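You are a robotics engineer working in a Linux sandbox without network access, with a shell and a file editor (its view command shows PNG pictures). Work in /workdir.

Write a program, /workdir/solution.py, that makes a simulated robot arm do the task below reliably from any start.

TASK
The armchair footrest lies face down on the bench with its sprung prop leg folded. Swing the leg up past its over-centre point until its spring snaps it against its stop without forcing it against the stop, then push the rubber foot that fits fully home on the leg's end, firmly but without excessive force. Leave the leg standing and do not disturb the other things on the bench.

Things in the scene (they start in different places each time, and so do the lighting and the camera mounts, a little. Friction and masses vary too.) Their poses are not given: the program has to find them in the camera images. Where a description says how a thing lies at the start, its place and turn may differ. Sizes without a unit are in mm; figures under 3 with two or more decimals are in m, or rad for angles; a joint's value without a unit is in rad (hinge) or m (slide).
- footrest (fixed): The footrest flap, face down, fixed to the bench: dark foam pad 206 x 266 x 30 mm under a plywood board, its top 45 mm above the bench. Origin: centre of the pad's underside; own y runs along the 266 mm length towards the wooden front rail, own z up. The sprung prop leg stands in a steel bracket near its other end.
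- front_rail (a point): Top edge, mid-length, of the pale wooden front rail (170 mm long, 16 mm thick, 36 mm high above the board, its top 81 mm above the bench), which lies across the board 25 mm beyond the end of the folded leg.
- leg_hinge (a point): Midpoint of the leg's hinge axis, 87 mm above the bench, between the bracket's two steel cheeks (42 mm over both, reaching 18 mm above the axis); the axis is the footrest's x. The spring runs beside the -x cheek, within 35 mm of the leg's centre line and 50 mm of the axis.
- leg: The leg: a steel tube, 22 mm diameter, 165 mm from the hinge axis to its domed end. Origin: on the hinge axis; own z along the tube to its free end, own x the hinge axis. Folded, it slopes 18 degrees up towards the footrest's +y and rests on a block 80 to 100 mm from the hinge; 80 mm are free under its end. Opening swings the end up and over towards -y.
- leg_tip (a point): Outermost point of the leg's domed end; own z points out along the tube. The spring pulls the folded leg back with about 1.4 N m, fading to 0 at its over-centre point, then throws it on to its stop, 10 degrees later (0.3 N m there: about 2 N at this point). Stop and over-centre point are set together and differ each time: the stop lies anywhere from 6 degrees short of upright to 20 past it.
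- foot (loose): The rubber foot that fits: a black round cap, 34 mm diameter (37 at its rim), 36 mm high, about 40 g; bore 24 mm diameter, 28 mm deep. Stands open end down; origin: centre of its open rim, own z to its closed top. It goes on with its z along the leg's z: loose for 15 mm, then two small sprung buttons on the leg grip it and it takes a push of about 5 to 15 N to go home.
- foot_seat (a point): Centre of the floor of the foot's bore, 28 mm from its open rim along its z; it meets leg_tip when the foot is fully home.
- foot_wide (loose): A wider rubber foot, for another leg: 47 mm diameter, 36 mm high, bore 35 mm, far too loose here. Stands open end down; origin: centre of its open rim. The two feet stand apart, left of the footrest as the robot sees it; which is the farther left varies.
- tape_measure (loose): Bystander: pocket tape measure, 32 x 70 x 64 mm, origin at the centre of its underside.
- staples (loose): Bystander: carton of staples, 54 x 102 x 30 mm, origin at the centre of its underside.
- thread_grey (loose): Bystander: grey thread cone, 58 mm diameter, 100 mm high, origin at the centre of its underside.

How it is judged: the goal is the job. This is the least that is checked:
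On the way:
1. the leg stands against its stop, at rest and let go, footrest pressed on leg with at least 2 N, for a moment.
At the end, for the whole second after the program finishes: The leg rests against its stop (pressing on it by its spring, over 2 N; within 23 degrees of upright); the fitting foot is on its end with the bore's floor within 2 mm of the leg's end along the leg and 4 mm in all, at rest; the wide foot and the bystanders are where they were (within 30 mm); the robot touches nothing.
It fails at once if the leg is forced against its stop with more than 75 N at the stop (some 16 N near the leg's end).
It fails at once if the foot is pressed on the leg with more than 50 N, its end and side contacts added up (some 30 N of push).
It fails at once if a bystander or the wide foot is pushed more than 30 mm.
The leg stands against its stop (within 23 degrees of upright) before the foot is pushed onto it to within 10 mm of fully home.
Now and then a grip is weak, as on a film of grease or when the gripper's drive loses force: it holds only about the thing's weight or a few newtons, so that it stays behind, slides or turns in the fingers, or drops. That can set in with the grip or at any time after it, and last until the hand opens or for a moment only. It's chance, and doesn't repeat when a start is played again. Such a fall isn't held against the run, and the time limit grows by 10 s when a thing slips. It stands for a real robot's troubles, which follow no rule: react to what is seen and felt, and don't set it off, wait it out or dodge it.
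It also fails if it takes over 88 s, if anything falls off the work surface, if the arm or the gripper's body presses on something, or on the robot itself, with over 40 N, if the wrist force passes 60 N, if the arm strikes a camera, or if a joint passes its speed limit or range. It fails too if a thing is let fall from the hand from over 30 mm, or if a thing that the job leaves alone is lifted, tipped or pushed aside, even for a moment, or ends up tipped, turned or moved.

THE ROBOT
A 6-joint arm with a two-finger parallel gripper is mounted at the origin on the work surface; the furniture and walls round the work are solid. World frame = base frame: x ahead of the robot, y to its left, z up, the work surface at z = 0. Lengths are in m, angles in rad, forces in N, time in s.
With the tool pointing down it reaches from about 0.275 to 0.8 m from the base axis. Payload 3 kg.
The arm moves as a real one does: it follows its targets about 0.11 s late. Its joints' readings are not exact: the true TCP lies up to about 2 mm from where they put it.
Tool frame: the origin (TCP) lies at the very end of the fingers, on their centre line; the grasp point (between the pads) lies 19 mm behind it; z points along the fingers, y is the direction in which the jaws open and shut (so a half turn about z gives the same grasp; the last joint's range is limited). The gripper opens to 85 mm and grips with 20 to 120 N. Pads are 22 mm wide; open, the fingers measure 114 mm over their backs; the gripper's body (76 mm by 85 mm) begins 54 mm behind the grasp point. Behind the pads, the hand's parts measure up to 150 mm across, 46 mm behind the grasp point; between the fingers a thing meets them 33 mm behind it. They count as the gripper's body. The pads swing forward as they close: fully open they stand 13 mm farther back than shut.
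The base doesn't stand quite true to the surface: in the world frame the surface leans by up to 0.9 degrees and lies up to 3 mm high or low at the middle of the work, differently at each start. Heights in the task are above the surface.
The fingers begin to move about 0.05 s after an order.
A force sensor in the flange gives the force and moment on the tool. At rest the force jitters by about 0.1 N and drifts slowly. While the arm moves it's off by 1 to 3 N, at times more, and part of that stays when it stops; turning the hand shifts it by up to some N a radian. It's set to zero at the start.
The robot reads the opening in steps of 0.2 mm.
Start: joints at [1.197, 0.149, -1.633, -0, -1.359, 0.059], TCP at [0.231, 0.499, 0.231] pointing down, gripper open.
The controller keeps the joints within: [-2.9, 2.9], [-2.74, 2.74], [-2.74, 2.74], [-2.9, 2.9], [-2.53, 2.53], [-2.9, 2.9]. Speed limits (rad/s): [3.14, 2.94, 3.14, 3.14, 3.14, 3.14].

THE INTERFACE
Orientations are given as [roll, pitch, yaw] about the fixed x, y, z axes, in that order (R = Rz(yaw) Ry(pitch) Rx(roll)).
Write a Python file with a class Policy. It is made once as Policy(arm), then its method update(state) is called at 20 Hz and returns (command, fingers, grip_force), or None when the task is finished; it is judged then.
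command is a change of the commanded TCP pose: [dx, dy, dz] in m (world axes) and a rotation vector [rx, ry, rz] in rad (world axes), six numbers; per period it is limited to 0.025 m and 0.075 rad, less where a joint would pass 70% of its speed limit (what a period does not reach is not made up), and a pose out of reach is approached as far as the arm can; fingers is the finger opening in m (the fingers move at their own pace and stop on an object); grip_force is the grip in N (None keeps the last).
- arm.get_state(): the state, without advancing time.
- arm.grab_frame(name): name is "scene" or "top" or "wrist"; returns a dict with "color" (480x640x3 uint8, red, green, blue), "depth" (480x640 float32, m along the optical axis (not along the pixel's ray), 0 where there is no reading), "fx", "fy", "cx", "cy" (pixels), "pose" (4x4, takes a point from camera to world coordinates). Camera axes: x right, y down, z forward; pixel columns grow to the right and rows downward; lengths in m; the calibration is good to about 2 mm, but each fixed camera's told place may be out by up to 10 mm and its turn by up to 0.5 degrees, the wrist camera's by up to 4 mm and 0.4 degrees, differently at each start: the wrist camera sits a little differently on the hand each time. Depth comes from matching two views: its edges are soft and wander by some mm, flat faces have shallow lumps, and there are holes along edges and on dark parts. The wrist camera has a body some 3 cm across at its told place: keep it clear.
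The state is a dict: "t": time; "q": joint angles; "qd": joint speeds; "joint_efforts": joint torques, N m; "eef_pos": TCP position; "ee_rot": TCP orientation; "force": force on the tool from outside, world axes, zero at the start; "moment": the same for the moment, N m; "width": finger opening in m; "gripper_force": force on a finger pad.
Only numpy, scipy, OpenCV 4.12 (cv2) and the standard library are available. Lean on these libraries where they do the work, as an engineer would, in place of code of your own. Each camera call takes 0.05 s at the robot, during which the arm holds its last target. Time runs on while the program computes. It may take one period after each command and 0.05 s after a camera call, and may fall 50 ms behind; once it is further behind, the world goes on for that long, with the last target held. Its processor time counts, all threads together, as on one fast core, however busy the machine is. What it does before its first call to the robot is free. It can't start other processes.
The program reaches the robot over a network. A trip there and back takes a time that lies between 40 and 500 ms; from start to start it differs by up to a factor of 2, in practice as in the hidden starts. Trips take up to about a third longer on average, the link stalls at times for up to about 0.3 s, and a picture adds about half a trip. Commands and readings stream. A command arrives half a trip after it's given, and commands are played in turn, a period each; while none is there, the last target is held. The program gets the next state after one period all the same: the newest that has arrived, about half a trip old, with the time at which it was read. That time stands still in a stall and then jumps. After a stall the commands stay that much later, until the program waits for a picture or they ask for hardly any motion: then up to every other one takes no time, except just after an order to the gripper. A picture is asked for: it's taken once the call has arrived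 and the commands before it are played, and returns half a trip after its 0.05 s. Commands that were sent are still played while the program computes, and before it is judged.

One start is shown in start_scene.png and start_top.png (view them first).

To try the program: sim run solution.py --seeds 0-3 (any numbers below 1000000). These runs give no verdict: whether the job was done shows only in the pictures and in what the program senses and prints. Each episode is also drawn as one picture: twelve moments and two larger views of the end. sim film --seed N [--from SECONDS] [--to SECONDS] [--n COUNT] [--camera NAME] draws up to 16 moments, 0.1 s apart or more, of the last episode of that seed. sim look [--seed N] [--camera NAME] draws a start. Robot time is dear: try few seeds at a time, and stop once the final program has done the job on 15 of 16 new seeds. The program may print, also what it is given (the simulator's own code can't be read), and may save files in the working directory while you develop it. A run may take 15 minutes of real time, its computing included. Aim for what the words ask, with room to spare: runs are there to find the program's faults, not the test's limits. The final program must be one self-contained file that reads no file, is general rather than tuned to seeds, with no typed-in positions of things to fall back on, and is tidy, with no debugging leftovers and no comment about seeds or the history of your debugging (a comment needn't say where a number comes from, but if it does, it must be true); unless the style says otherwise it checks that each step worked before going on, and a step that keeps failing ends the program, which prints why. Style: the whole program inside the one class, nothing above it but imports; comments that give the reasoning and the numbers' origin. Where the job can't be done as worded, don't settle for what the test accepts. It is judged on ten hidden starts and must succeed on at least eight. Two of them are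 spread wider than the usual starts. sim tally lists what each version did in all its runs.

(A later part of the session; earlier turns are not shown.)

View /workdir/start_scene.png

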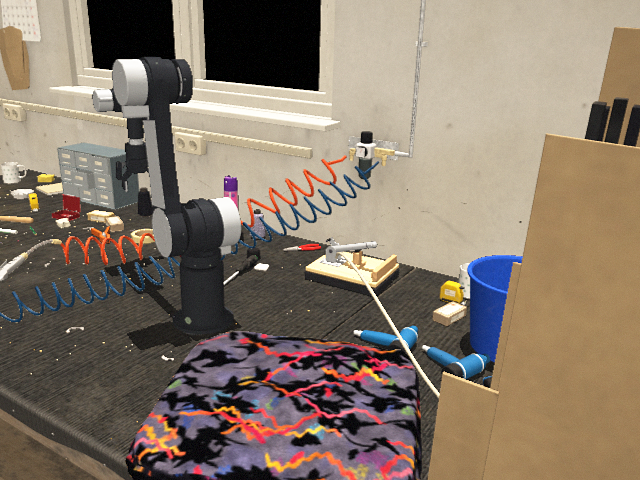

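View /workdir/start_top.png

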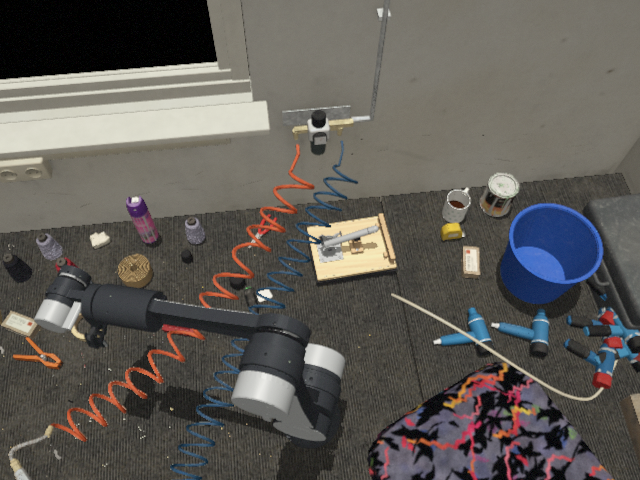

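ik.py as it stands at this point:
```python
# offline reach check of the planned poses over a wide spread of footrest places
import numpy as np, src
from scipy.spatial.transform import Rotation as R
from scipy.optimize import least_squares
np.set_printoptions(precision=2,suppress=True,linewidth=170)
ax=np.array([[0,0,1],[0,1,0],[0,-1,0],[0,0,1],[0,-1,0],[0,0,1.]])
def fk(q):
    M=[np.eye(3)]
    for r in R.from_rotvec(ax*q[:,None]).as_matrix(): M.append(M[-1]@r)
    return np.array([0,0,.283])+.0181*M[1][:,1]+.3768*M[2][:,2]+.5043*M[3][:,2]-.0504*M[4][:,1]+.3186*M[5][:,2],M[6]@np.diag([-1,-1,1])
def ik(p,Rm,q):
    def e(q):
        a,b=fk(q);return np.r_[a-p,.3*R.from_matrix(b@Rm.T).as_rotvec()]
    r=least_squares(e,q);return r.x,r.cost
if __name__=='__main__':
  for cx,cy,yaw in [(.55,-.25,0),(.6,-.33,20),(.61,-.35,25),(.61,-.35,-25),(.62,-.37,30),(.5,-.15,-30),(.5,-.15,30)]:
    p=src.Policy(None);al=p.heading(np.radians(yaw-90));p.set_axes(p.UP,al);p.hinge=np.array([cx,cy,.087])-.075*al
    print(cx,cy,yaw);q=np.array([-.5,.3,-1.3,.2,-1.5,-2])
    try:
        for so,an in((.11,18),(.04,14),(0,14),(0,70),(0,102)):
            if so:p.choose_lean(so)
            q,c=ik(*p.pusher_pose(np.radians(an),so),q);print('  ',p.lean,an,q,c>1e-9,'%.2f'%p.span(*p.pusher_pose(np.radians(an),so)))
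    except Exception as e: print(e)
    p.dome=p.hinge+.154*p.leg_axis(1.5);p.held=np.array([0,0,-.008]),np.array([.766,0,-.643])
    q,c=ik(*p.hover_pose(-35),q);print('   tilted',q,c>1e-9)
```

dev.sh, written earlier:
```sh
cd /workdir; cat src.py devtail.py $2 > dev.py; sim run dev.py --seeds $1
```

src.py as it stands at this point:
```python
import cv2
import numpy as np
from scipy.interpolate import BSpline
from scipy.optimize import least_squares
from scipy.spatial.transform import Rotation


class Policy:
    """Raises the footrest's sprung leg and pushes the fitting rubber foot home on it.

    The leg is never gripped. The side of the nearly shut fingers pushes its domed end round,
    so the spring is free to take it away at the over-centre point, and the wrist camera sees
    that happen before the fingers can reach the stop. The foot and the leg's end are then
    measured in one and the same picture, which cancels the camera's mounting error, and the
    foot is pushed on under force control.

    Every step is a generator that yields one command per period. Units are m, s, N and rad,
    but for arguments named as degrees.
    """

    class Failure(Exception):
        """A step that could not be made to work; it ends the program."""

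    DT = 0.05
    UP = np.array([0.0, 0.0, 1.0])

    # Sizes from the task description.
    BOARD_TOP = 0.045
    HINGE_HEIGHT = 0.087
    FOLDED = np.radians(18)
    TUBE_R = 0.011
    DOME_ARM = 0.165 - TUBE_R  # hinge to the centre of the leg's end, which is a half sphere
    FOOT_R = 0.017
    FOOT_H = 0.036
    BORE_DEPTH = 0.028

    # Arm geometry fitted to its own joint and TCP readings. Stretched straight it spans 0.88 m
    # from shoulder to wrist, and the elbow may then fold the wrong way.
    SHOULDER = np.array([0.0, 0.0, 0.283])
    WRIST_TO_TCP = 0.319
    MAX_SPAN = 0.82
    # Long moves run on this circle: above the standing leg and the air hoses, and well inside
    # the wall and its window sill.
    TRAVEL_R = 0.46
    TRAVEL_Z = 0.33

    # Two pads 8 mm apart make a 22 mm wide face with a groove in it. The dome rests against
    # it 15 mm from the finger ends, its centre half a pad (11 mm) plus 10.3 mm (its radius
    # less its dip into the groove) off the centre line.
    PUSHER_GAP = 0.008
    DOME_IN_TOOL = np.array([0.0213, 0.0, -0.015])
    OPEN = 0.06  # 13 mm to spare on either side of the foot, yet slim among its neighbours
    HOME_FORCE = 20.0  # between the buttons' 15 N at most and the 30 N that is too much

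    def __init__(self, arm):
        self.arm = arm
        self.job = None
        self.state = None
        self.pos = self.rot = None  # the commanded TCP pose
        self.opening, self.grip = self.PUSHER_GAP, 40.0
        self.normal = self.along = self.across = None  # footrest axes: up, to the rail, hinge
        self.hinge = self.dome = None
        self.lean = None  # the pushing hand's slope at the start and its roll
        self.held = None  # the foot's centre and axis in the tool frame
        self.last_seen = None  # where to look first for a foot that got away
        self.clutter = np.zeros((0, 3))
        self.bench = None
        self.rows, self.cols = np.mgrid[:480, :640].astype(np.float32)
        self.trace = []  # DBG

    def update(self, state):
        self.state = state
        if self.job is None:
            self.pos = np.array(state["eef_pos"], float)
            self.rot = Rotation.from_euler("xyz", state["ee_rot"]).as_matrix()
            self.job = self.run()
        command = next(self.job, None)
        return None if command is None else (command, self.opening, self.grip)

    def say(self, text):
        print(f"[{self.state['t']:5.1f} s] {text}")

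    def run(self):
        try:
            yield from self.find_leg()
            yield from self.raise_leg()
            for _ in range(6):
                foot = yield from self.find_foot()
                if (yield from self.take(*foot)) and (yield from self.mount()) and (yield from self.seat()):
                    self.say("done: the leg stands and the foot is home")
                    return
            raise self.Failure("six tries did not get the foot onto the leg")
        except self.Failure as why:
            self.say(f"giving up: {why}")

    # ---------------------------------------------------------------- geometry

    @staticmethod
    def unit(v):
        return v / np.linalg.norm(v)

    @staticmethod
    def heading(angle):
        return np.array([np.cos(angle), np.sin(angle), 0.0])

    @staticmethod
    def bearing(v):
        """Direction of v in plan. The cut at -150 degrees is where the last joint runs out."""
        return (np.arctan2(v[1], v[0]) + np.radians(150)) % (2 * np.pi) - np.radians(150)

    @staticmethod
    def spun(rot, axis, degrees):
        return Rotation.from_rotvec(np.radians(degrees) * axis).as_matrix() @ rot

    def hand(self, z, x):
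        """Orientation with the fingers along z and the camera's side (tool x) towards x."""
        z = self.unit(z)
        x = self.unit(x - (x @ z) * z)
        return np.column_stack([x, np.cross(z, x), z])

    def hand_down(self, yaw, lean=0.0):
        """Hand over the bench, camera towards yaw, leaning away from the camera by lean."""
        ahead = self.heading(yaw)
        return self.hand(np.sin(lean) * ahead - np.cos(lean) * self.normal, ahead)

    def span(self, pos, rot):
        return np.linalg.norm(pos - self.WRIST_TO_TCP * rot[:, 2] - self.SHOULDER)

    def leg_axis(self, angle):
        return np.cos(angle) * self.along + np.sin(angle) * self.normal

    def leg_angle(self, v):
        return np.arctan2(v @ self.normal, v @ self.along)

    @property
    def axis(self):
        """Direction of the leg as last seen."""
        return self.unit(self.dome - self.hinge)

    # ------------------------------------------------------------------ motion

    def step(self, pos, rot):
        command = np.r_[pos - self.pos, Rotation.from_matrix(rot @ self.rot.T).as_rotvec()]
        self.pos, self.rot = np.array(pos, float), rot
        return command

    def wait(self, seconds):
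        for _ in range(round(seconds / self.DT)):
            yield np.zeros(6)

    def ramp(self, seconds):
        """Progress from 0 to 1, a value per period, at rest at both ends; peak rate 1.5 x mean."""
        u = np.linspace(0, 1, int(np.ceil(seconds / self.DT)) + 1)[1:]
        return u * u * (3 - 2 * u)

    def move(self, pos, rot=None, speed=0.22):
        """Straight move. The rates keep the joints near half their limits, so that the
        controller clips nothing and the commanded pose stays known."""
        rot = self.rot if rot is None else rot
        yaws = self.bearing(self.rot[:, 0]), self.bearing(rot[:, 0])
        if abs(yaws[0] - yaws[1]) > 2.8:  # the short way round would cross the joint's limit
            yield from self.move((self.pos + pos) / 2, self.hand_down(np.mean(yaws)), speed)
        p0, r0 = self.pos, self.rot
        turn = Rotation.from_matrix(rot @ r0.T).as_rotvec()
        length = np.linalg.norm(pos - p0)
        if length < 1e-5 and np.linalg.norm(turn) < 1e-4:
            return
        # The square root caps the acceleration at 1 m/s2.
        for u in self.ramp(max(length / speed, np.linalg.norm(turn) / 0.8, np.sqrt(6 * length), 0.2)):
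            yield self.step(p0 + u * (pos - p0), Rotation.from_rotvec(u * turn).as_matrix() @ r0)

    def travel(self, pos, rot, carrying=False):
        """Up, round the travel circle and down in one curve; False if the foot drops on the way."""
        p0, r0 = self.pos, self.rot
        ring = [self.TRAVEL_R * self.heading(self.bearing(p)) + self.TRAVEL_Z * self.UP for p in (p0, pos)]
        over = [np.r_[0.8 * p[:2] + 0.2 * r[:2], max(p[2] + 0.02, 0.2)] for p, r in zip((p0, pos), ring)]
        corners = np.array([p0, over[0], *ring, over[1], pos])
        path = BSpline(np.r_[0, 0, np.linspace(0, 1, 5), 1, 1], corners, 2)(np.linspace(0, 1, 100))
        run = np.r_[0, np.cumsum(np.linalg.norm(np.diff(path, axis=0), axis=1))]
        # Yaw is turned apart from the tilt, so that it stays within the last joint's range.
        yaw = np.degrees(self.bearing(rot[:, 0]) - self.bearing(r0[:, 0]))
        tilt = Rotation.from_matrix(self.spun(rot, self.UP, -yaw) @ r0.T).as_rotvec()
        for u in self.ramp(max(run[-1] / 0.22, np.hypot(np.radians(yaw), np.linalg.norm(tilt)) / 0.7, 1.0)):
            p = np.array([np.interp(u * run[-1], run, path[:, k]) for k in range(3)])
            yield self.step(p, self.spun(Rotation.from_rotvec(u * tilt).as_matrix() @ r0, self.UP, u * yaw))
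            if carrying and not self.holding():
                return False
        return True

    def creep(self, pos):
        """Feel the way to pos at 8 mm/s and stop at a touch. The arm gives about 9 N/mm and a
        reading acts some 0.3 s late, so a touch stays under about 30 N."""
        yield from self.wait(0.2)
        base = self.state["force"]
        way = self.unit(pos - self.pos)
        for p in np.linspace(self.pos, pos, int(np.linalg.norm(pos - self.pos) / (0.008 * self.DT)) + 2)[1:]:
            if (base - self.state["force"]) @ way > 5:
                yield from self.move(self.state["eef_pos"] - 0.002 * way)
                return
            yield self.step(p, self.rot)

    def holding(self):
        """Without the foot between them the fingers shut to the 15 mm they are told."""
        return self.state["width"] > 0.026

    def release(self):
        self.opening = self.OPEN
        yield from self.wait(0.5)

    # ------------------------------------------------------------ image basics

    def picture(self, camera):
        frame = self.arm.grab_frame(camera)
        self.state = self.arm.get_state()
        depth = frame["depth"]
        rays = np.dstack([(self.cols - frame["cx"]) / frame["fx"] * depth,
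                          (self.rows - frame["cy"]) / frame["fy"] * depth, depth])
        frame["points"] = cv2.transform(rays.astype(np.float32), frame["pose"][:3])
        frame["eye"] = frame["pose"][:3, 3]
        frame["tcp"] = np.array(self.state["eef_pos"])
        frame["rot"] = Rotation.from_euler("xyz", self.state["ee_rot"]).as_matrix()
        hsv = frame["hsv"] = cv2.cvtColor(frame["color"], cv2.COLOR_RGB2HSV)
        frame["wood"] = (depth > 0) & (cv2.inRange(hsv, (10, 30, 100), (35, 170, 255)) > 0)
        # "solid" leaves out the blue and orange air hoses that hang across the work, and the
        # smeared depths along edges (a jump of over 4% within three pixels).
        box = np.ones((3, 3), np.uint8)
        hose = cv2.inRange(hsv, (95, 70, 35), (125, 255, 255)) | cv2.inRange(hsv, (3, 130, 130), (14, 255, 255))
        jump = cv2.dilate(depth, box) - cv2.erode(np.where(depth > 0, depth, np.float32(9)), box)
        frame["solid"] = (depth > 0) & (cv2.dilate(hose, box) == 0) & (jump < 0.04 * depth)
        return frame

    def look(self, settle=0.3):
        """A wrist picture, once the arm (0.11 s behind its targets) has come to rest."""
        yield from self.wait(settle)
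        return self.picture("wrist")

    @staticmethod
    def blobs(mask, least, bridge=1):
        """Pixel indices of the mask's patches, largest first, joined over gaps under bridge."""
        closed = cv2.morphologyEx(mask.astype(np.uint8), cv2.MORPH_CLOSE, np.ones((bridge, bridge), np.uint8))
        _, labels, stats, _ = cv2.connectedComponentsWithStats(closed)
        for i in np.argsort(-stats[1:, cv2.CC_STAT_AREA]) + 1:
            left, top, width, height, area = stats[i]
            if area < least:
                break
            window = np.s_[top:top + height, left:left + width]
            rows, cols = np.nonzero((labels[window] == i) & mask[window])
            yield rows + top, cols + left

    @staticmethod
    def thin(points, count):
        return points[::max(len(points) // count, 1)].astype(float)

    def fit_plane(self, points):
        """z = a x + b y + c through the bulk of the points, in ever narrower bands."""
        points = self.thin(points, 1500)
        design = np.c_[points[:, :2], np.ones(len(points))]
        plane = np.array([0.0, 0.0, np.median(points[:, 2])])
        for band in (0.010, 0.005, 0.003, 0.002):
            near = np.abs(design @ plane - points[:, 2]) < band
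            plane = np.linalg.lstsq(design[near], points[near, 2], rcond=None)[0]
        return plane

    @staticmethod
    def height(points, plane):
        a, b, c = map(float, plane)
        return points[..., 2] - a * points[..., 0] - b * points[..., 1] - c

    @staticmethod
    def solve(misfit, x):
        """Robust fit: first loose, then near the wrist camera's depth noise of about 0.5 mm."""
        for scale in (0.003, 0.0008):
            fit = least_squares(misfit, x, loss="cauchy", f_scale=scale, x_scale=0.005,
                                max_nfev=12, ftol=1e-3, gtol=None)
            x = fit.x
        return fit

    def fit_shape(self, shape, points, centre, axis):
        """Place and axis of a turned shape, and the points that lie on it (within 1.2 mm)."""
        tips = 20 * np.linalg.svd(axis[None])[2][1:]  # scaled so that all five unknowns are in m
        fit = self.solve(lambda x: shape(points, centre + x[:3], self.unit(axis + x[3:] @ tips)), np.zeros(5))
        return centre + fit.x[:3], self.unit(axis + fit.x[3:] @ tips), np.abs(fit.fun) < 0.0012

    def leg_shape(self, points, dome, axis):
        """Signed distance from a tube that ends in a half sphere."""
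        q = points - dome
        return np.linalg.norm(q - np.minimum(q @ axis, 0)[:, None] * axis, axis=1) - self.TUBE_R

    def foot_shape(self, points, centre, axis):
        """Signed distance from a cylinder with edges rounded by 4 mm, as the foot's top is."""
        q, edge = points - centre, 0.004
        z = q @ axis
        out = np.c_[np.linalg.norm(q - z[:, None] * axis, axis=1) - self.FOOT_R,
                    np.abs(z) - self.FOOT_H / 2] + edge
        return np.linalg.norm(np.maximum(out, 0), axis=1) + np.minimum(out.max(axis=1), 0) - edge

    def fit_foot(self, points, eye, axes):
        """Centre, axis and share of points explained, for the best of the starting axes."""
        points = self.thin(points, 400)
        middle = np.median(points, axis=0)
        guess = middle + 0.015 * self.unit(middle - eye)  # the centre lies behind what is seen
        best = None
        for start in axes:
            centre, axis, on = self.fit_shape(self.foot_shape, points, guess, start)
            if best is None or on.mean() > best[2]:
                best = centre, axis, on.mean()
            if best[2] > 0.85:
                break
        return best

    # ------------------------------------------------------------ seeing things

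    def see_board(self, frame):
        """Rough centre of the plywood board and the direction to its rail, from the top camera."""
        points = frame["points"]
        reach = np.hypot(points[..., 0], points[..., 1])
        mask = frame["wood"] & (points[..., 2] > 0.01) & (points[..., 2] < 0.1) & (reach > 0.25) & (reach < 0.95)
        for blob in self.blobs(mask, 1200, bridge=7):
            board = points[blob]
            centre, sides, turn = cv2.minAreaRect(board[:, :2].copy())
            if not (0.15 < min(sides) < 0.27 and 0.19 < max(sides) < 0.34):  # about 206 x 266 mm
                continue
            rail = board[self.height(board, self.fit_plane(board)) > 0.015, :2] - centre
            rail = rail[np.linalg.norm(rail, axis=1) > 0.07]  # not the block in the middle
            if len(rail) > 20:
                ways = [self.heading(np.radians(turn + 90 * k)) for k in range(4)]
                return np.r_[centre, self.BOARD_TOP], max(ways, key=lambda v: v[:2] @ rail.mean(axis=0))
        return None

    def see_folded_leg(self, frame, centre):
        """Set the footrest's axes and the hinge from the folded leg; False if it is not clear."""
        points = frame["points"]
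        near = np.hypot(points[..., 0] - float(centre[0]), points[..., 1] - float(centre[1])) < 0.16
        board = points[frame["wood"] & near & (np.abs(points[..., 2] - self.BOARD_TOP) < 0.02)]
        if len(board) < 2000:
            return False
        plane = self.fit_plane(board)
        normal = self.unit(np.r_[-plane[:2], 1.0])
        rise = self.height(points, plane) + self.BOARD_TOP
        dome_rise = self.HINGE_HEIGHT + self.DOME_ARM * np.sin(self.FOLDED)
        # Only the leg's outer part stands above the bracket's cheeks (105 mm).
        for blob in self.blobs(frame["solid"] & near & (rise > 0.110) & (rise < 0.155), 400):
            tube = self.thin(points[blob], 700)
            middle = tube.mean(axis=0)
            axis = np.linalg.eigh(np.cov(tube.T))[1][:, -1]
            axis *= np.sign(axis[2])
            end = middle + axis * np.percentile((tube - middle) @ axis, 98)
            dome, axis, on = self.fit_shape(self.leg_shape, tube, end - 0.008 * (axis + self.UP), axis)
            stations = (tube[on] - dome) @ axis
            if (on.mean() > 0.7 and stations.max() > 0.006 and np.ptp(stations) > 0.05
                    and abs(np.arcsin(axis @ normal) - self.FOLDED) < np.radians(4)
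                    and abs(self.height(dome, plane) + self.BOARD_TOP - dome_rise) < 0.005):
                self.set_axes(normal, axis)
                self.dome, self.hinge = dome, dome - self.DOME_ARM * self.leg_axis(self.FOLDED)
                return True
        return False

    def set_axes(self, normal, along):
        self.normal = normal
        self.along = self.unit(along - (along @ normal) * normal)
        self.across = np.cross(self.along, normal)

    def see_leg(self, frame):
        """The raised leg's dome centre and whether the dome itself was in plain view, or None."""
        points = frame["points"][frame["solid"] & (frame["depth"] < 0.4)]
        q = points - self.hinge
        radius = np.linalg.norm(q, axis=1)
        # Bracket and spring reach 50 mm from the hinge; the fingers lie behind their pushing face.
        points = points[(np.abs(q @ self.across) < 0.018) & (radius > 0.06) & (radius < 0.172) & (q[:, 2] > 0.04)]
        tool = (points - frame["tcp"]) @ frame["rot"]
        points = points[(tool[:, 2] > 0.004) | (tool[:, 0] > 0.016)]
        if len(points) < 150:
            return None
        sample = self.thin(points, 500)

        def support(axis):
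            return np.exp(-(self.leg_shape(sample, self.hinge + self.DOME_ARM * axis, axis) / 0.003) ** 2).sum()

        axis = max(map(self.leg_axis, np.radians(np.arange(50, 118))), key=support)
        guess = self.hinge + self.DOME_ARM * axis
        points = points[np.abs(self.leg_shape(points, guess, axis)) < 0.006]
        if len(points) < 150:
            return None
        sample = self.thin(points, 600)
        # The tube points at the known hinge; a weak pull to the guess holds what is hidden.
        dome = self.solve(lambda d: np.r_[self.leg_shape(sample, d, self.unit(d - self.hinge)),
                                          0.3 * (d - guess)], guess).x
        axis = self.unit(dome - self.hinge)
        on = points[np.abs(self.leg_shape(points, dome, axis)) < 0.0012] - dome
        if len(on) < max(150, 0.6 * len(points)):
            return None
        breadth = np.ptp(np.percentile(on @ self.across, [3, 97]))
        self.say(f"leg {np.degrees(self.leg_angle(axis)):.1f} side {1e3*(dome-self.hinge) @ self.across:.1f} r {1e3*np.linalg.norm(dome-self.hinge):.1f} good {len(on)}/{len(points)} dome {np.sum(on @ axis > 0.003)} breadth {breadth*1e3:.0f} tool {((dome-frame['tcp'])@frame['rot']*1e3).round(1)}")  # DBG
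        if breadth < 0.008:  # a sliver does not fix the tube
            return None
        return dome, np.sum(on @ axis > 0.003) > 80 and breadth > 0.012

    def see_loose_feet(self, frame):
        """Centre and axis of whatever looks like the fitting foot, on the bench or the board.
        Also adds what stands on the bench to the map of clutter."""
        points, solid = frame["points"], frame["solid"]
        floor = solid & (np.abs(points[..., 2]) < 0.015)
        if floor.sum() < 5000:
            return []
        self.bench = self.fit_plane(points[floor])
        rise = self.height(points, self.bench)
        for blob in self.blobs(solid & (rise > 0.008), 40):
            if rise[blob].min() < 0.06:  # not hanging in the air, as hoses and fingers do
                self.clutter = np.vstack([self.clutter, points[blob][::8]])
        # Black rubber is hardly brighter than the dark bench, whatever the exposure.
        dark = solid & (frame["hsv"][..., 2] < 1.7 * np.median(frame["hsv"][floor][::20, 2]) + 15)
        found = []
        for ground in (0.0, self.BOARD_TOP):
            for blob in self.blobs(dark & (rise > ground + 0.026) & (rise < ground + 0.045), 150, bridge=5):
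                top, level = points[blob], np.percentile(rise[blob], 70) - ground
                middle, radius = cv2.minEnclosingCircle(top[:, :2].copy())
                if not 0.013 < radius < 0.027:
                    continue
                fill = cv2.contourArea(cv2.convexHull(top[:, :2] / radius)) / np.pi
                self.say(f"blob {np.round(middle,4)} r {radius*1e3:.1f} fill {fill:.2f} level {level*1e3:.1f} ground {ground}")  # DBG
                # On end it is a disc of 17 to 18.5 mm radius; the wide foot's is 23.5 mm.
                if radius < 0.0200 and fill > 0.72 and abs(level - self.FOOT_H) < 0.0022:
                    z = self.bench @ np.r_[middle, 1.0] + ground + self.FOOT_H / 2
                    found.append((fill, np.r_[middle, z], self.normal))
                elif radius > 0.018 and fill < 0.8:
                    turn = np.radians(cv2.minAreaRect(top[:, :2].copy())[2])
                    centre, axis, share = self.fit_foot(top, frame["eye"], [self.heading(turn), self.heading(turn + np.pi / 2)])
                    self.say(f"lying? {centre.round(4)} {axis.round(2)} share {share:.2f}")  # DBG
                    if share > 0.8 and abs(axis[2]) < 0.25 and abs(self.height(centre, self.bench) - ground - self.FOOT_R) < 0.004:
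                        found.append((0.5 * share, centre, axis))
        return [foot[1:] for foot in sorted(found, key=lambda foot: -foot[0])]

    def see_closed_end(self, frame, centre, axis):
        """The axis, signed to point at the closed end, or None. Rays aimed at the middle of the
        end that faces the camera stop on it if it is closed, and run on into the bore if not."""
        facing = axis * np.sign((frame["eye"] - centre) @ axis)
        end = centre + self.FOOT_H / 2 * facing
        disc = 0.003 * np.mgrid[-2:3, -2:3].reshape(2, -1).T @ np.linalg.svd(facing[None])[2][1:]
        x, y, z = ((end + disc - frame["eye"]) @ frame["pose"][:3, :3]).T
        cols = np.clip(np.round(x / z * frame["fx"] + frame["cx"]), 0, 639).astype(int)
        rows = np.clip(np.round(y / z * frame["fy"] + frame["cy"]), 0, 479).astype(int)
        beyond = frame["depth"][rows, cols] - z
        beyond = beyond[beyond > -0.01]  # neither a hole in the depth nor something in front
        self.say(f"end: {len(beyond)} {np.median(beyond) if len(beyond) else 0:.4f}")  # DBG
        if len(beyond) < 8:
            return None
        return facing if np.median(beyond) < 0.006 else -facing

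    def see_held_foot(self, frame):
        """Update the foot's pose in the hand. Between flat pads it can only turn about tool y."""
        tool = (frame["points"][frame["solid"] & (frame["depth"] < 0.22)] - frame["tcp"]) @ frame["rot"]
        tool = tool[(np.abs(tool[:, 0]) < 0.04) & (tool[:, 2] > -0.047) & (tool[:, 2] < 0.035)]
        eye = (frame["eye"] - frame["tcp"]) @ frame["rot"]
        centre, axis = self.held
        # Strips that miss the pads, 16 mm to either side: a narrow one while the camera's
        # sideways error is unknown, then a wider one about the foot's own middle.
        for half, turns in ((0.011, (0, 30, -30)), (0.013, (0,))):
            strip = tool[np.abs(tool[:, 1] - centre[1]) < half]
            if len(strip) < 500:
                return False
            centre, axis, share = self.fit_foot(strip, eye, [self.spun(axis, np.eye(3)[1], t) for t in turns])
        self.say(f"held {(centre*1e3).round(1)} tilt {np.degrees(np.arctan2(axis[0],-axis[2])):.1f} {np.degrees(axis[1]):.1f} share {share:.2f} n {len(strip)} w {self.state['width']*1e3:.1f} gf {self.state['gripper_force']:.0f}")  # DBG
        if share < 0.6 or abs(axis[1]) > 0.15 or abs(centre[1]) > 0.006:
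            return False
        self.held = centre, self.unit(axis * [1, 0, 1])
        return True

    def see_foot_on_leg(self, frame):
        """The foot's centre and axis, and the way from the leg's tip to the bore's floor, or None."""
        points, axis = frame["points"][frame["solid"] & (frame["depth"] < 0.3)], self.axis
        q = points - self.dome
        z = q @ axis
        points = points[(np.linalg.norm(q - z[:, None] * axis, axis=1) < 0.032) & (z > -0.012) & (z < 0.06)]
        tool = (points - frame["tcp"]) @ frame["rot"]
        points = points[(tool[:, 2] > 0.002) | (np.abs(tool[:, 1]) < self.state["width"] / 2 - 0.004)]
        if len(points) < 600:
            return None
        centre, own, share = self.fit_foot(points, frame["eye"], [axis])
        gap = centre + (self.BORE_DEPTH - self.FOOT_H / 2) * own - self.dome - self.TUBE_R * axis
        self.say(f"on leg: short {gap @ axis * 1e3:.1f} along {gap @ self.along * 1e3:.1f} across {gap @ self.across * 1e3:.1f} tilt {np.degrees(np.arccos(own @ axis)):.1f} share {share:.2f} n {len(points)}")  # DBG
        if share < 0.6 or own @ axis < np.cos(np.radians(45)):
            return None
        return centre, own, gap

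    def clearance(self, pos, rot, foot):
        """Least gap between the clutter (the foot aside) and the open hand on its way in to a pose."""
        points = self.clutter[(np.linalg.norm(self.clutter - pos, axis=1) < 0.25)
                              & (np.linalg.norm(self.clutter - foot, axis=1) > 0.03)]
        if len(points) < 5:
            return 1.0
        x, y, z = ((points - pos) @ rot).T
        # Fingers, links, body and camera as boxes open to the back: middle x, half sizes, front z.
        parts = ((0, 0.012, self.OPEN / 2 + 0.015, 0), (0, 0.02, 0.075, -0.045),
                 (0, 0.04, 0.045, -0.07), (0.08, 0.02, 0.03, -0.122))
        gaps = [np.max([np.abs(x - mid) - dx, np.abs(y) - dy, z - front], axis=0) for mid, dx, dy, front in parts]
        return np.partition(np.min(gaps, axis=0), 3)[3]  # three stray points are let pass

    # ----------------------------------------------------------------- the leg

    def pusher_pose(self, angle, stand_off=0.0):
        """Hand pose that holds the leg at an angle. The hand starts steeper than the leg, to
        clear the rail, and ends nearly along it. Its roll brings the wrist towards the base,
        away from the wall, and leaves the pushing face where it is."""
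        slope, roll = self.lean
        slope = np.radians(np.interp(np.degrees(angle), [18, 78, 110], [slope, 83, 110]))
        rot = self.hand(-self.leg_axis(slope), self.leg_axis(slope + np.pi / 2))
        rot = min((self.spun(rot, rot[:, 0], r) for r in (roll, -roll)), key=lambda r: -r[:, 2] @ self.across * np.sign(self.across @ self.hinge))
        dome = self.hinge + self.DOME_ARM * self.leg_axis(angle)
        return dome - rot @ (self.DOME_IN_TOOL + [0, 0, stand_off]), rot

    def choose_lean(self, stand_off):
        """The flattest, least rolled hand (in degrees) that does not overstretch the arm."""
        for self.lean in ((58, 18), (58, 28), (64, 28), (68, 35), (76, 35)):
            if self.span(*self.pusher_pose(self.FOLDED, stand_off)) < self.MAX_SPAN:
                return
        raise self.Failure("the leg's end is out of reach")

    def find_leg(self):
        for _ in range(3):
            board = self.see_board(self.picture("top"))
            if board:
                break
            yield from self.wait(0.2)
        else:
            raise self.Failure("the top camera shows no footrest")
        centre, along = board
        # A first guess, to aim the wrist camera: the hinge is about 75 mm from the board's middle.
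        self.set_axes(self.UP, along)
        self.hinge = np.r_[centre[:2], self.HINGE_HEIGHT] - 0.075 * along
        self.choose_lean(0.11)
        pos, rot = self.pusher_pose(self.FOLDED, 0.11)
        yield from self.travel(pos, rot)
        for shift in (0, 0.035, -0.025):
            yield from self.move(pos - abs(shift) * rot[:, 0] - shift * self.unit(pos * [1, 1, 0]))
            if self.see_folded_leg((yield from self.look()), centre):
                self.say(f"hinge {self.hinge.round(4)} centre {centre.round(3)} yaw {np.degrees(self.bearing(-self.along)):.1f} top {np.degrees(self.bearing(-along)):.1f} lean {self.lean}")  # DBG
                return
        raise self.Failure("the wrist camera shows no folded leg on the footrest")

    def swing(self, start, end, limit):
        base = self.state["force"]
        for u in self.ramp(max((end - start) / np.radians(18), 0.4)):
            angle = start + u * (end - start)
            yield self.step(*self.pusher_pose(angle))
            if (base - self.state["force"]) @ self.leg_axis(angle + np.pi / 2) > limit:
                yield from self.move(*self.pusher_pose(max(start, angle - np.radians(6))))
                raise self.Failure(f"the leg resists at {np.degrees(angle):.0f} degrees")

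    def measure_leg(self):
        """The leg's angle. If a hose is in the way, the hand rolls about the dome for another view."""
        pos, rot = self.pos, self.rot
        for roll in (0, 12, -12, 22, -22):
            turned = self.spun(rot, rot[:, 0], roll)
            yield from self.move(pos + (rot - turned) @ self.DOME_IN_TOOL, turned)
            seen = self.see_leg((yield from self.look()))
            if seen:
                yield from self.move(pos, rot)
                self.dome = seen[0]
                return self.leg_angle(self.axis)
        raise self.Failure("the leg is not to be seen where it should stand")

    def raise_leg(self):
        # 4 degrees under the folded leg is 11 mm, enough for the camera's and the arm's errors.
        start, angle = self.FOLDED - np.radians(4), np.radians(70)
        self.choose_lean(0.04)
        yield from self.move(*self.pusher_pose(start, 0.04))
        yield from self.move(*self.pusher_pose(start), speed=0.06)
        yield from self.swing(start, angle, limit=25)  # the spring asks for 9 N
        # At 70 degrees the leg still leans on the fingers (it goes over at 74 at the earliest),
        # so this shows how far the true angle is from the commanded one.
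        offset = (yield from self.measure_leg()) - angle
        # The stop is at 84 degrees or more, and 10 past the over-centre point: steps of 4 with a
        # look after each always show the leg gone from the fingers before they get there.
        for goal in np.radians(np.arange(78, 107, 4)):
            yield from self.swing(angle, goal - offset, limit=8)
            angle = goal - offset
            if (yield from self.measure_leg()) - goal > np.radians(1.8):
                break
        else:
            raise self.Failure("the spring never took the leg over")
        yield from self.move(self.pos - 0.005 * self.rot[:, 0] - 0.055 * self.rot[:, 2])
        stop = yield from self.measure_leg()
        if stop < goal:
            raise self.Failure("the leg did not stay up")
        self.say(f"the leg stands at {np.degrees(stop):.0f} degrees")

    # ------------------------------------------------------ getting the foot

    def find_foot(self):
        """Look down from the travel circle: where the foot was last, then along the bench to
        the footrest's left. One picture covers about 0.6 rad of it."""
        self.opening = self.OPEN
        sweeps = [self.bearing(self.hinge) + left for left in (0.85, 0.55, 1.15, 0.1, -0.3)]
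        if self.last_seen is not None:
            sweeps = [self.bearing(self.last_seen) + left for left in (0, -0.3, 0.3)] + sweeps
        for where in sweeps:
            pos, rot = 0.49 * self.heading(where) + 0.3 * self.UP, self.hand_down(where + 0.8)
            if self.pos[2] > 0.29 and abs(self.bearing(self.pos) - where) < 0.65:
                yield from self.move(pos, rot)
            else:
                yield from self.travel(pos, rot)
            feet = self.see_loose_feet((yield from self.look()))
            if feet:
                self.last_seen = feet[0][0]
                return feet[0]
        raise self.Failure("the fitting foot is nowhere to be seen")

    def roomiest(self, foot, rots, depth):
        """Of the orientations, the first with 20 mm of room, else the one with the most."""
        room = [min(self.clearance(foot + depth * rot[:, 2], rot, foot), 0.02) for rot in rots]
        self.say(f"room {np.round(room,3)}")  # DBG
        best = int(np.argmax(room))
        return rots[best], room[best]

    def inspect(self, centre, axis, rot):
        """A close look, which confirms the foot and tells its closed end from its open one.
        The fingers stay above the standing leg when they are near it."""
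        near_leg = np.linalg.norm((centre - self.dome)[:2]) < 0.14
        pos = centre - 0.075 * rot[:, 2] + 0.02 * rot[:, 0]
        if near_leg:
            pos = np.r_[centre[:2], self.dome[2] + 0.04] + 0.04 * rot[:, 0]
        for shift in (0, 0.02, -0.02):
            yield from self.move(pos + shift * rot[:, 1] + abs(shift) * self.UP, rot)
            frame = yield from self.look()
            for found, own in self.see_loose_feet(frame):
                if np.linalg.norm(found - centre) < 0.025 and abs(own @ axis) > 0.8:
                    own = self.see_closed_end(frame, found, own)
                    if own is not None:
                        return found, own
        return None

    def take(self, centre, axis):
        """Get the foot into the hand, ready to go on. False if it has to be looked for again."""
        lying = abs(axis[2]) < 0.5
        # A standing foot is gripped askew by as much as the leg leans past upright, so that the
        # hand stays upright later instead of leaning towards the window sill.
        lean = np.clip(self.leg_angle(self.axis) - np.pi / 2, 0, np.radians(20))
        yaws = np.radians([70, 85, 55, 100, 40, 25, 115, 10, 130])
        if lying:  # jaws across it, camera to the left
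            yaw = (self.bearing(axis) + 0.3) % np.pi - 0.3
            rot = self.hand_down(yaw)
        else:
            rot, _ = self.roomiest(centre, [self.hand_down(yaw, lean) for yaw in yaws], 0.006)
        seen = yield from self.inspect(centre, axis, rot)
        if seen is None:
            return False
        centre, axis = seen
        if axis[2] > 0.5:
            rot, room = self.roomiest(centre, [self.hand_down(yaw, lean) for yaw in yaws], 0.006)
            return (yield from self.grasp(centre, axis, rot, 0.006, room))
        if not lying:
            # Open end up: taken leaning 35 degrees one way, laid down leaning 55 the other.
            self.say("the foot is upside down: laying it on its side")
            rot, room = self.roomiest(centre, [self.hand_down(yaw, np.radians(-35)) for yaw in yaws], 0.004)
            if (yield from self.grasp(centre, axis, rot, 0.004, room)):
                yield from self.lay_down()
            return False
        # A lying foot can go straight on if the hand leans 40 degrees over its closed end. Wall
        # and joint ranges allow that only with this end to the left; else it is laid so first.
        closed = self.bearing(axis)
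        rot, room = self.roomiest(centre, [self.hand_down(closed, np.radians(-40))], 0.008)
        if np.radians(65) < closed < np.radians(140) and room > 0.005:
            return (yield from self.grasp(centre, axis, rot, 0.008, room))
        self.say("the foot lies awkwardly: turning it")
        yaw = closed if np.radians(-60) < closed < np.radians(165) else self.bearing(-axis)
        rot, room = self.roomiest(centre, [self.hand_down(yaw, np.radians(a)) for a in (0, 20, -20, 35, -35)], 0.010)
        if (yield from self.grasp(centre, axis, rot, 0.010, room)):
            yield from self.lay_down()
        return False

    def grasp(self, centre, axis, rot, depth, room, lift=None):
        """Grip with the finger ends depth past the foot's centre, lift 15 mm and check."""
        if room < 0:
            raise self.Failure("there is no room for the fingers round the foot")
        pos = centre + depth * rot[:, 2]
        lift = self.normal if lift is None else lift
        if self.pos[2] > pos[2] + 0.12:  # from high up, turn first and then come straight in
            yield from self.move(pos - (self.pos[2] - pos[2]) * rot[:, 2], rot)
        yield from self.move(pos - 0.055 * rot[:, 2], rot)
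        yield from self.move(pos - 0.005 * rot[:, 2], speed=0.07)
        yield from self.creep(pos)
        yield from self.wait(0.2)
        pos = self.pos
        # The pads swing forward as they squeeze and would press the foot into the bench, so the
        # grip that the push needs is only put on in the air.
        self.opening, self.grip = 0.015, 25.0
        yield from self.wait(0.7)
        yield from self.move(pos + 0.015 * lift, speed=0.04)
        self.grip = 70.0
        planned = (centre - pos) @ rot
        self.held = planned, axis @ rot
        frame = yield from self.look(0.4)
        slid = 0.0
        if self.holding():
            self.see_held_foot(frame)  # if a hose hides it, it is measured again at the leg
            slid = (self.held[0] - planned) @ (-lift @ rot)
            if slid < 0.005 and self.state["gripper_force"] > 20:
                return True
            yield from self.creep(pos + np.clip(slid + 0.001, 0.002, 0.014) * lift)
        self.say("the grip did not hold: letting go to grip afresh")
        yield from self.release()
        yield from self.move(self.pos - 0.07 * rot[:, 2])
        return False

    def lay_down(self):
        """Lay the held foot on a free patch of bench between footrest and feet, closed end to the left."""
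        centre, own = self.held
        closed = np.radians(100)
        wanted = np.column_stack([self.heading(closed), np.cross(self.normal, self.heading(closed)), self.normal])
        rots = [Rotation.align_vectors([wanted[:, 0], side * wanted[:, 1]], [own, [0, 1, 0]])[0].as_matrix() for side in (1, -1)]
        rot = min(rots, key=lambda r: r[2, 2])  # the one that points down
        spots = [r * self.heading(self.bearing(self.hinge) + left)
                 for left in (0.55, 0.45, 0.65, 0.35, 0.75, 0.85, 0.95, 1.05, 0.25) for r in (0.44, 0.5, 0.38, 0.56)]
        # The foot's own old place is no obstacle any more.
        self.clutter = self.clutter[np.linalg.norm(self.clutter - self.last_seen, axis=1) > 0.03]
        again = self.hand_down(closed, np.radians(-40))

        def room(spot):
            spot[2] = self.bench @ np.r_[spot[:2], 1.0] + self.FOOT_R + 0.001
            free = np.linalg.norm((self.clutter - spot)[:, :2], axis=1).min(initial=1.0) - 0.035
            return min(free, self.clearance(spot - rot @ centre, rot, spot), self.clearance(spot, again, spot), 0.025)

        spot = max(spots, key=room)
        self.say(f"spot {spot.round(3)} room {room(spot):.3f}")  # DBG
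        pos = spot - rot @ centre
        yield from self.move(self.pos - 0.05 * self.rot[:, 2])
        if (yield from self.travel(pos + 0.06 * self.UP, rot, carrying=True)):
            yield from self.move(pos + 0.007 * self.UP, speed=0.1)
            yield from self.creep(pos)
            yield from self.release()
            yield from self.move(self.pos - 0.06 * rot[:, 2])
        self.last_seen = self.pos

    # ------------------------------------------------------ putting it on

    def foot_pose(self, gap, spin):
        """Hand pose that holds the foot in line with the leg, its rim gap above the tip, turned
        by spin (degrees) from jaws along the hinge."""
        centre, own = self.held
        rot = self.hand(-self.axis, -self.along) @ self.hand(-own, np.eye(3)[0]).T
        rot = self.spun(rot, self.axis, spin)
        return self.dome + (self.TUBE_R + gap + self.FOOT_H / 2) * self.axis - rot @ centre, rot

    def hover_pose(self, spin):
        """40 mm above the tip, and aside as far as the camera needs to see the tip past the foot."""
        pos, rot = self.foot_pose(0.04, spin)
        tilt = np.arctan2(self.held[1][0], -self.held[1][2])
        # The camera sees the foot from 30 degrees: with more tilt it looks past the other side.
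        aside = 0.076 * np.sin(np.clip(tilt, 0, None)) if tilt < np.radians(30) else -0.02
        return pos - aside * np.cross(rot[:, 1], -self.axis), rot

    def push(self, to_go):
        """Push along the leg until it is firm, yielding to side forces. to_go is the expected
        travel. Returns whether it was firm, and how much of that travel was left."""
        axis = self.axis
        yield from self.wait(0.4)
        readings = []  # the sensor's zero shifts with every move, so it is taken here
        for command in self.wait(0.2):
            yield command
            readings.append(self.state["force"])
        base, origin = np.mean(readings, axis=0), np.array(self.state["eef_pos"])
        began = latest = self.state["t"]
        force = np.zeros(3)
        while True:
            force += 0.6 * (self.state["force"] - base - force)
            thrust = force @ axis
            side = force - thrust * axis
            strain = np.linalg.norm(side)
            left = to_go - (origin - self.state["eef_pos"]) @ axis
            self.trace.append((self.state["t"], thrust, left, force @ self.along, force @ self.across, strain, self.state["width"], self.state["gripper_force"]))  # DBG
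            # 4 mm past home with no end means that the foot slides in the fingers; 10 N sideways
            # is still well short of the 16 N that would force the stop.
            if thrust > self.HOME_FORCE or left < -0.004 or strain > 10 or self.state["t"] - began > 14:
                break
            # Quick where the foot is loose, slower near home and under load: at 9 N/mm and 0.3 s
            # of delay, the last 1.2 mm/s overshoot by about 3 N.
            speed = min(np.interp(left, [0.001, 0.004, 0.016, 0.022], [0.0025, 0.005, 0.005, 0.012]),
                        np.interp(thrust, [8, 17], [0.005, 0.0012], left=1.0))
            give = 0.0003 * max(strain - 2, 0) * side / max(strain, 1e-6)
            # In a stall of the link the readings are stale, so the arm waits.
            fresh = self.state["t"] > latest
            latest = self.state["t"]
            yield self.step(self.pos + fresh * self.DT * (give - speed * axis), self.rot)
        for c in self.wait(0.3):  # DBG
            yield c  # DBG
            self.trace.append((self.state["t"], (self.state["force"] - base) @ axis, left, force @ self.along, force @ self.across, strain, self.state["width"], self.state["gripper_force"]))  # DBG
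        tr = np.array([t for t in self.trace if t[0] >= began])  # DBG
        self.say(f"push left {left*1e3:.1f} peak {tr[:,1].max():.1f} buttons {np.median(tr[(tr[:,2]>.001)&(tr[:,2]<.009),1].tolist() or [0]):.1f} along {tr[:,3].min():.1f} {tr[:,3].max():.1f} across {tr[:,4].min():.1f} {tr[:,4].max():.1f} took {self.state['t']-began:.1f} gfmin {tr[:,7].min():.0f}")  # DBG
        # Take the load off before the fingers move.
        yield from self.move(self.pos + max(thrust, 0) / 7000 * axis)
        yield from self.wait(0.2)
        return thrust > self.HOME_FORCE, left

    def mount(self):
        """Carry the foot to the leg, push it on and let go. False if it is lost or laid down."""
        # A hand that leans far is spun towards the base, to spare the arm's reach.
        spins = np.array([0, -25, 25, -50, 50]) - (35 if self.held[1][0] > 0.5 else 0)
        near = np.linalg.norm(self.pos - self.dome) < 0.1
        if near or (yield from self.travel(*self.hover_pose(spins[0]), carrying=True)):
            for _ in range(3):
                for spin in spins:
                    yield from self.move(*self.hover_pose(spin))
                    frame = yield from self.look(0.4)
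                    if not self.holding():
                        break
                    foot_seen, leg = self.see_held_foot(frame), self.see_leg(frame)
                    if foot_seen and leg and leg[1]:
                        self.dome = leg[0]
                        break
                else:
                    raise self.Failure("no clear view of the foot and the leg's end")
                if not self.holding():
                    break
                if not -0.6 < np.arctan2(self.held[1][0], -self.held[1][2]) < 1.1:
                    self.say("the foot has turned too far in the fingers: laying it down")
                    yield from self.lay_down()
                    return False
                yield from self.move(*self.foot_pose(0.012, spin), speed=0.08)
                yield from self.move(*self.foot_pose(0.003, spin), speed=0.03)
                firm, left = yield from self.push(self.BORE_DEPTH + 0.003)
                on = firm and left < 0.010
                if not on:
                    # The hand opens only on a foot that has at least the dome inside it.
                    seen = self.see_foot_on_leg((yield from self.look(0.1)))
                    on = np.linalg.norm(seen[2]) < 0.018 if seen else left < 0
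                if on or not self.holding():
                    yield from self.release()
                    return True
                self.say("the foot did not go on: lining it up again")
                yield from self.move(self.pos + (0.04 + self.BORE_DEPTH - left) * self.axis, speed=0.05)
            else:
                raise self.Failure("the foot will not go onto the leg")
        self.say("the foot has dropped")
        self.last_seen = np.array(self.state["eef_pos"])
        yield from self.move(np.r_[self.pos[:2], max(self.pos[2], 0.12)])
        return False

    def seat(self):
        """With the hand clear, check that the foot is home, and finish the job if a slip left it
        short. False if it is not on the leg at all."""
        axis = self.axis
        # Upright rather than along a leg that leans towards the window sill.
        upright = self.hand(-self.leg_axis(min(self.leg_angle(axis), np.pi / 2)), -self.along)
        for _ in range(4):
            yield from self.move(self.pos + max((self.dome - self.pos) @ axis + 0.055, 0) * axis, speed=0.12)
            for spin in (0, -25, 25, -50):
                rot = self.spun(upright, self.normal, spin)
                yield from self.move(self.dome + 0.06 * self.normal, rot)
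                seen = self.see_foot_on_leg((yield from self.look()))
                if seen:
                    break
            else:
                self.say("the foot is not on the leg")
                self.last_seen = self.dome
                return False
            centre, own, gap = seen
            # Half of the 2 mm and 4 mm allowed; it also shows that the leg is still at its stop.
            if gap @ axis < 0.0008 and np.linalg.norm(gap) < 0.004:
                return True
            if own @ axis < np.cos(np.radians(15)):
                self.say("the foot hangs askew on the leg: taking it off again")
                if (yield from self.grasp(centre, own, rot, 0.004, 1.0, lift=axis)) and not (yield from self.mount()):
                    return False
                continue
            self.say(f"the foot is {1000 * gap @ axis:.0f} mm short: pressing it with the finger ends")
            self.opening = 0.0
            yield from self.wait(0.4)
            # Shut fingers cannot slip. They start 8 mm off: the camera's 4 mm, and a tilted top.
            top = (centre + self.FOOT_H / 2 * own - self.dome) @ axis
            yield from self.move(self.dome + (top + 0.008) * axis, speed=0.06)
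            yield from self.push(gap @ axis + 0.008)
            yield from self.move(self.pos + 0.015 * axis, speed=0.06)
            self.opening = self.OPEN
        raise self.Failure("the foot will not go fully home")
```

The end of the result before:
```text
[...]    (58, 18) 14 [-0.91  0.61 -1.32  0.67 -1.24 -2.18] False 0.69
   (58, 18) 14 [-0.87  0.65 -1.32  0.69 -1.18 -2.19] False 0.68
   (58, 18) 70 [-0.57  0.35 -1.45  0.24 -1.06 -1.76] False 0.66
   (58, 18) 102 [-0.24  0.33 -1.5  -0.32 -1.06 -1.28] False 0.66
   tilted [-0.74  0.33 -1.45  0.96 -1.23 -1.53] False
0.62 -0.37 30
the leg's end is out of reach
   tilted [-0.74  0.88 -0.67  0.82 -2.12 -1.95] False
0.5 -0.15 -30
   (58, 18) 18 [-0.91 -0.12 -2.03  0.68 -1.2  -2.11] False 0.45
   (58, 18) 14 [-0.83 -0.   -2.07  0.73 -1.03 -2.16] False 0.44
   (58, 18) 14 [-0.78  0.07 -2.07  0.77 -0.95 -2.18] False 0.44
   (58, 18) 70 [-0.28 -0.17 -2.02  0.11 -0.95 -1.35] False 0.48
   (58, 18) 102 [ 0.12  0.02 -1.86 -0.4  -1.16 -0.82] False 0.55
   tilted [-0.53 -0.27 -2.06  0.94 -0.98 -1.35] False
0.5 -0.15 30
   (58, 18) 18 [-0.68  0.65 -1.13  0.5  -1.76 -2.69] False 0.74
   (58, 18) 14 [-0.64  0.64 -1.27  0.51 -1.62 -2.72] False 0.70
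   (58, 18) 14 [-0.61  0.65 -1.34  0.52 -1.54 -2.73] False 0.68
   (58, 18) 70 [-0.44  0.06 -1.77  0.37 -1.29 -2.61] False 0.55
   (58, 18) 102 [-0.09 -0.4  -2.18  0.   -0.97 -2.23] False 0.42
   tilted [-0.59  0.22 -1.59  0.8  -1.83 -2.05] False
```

```bash
cd /workdir; cat > e.py <<'E'
import sys
def sub(a,b,n=1):
    s=open('src.py').read(); assert s.count(a)>=1,a; assert n!=1 or s.count(a)==1,a; open('src.py','w').write(s.replace(a,b))
E
python3 - <<'E'
from e import sub
sub('''        rot = min((self.spun(rot, rot[:, 0], r) for r in (roll, -roll)), key=lambda r: -r[:, 2] @ self.across * np.sign(self.across @ self.hinge))
''','''        roll = np.interp(np.degrees(angle), [18, 70], [roll, 18])
        rot = self.spun(rot, rot[:, 0], roll * np.sign(rot[:, 1] @ self.hinge))
        rot = self.spun(rot, self.normal, self.spare_yaw())
''')
sub('''    def pusher_pose(self''','''    def spare_yaw(self):
        """Turn (degrees) that keeps the last joint in range: on the footrest's side of the bench
        it runs out soon after the camera heads 100 degrees from straight ahead."""
        return -np.clip(np.degrees(self.bearing(-self.along)) - 100, 0, 20)

    def pusher_pose(self''')
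sub("spins = np.array([0, -25, 25, -50, 50]) - (35 if self.held[1][0] > 0.5 else 0)","spins = np.array([0, -25, 20, -50, -12]) + (-35 if self.held[1][0] > 0.5 else self.spare_yaw())")
sub('''            for spin in (0, -25, 25, -50):
                rot = self.spun(upright, self.normal, spin)''','''            for spin in (0, -25, 20, -50):
                rot = self.spun(upright, self.normal, spin + self.spare_yaw())''')
sub('''        yield from self.wait(settle)
        return self.picture("wrist")
''','''        yield from self.wait(settle)
        frame = self.picture("wrist")
        # Settling and load account for 3 mm. More means that the controller clipped a move,
        # which it does not make up: the arm's own pose is then the commanded one.
        askew = Rotation.from_matrix(frame["rot"] @ self.rot.T).magnitude()
        if np.linalg.norm(frame["tcp"] - self.pos) > 0.008 or askew > 0.04:
            self.say(f"RESYNC {(frame['tcp'] - self.pos).round(4)} {askew:.3f}")  # DBG
            self.pos, self.rot = frame["tcp"], frame["rot"]
        return frame
''')
E
python3 ik.py; sh dev.sh 3-6 | grep -v blob
```

```text
0.55 -0.25 0
the leg's end is out of reach
   tilted [-0.71  0.24 -1.56  0.92 -1.54 -1.78] False
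0.6 -0.33 20
the leg's end is out of reach
   tilted [-0.73  0.65 -1.02  0.84 -1.9  -1.92] False
0.61 -0.35 25
the leg's end is out of reach
   tilted [-0.74  0.76 -0.86  0.82 -2.   -1.94] False
0.61 -0.35 -25
the leg's end is out of reach
   tilted [-0.74  0.33 -1.45  0.96 -1.23 -1.53] False
0.62 -0.37 30
the leg's end is out of reach
   tilted [-0.74  0.88 -0.67  0.82 -2.12 -1.95] False
0.5 -0.15 -30
   (58, 18) 18 [-0.75  0.5  -1.35  0.44 -1.75 -1.91] False 0.68
   (58, 18) 14 [-0.71  0.49 -1.49  0.45 -1.61 -1.94] False 0.64
   (58, 18) 14 [-0.69  0.5  -1.56  0.46 -1.53 -1.95] False 0.62
   (58, 18) 70 [-0.36  0.32 -1.49  0.22 -1.62 -1.45] False 0.65
   (58, 18) 102 [-0.05  0.45 -1.32 -0.05 -1.75 -1.06] False 0.70
   tilted [-0.53 -0.27 -2.06  0.94 -0.98 -1.35] False
0.5 -0.15 30
the leg's end is out of reach
   tilted [-0.59  0.22 -1.59  0.8  -1.83 -2.05] False
seed 3: ran (1.42 s)
  peaks (forces smoothed over 0.04 s; joint_speed as a share of its limit): {'wrist_N': 0.02, 'joint_speed': 0.0}
  printed:
    [  0.1 s] giving up: the leg's end is out of reach
    saved /workdir/data/r_417425.pkl qmin [ 1.2   0.15 -1.63  0.   -1.36  0.06] qmax [ 1.2   0.15 -1.63  0.   -1.36  0.06] weak []
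seed 4: ran (38.6 s, 0.18 s of it while the program computed)
  peaks (forces smoothed over 0.04 s; joint_speed as a share of its limit): {'wrist_N': 25.11, 'joint_speed': 0.43}
  printed:
    [  4.8 s] hinge [ 0.5202 -0.0704  0.0873] centre [ 0.488 -0.149  0.045] yaw 75.6 top 76.6 lean (58, 18)
    [  9.8 s] leg 70.8 side -0.2 r 153.4 good 5769/5908 dome 2160 breadth 16 tool [ 21.8  -0.  -12.7]
    [ 10.6 s] leg 77.7 side 0.3 r 153.7 good 929/942 dome 19 breadth 14 tool [ 21.8  -0.2 -13.7]
    [ 11.4 s] leg 81.9 side -0.3 r 152.9 good 5123/5256 dome 2288 breadth 16 tool [ 22.4   0.6 -13.8]
    [ 12.2 s] leg 85.9 side -0.3 r 152.6 good 4503/4566 dome 2321 breadth 16 tool [ 22.6   1.3 -13.8]
    [ 13.1 s] leg 99.5 side -0.3 r 152.0 good 2972/3038 dome 2605 breadth 17 tool [ 48.1   2.1 -10.2]
    [ 14.1 s] leg 99.6 side -0.4 r 152.0 good 926/970 dome 922 breadth 14 tool [53.6  1.3 43.2]
    [ 14.1 s] the leg stands at 100 degrees
    [ 16.9 s] lying? [ 0.5961 -0.0549  0.0356] [0.19 0.98 0.03] share 0.65
    [ 16.9 s] lying? [0.6372 0.2577 0.0742] [ 0.43  0.69 -0.58] share 0.53
    [ 16.9 s] room [0.019 0.02  0.015 0.02  0.016 0.015 0.02  0.013 0.02 ]
    [ 18.7 s] end: 25 0.0001
    [ 18.7 s] room [0.018 0.02  0.012 0.02  0.013 0.013 0.02  0.01  0.02 ]
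    [ 22.6 s] held [-0.3  1.4 -4.7] tilt 7.5 0.4 share 0.58 n 10779 w 31.8 gf 69
    [ 26.3 s] held [-0.5  1.2 -5.3] tilt 8.8 -0.1 share 0.92 n 6776 w 31.8 gf 69
    [ 26.3 s] leg 99.4 side -1.8 r 152.2 good 665/702 dome 643 breadth 16 tool [ 0.3  1.5 64.8]
    [ 34.9 s] push left -2.0 peak 23.6 buttons 1.4 along -3.4 0.8 across -0.8 5.1 took 7.2 gfmin 69
    [ 37.2 s] on leg: short -0.7 along 0.8 across 1.3 tilt 1.9 share 0.82 n 2266
    [ 37.2 s] done: the leg stands and the foot is home
    saved /workdir/data/r_376766.pkl qmin [-0.67 -0.58 -2.05 -0.01 -1.89 -2.08] qmax [ 1.2   0.65 -1.14  0.38 -0.86  0.06] weak []
seed 5: ran (1.46 s)
  peaks (forces smoothed over 0.04 s; joint_speed as a share of its limit): {'wrist_N': 0.02, 'joint_speed': 0.0}
  printed:
    [  0.1 s] giving up: the leg's end is out of reach
    saved /workdir/data/r_416166.pkl qmin [ 1.2   0.15 -1.63  0.   -1.36  0.06] qmax [ 1.2   0.15 -1.63  0.   -1.36  0.06] weak []
seed 6: ran (2.57 s)
  peaks (forces smoothed over 0.04 s; joint_speed as a share of its limit): {'wrist_N': 0.08, 'joint_speed': 0.0}
  printed:
    [  0.9 s] giving up: the top camera shows no footrest
    saved /workdir/data/r_391364.pkl qmin [ 1.2   0.15 -1.63  0.   -1.36  0.06] qmax [ 1.2   0.15 -1.63  0.   -1.36  0.06] weak []
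seed 4 drawn, picture: /workdir/pics/film_16_4.png
seed 6 drawn, picture: /workdir/pics/film_16_6.png
4 run
```

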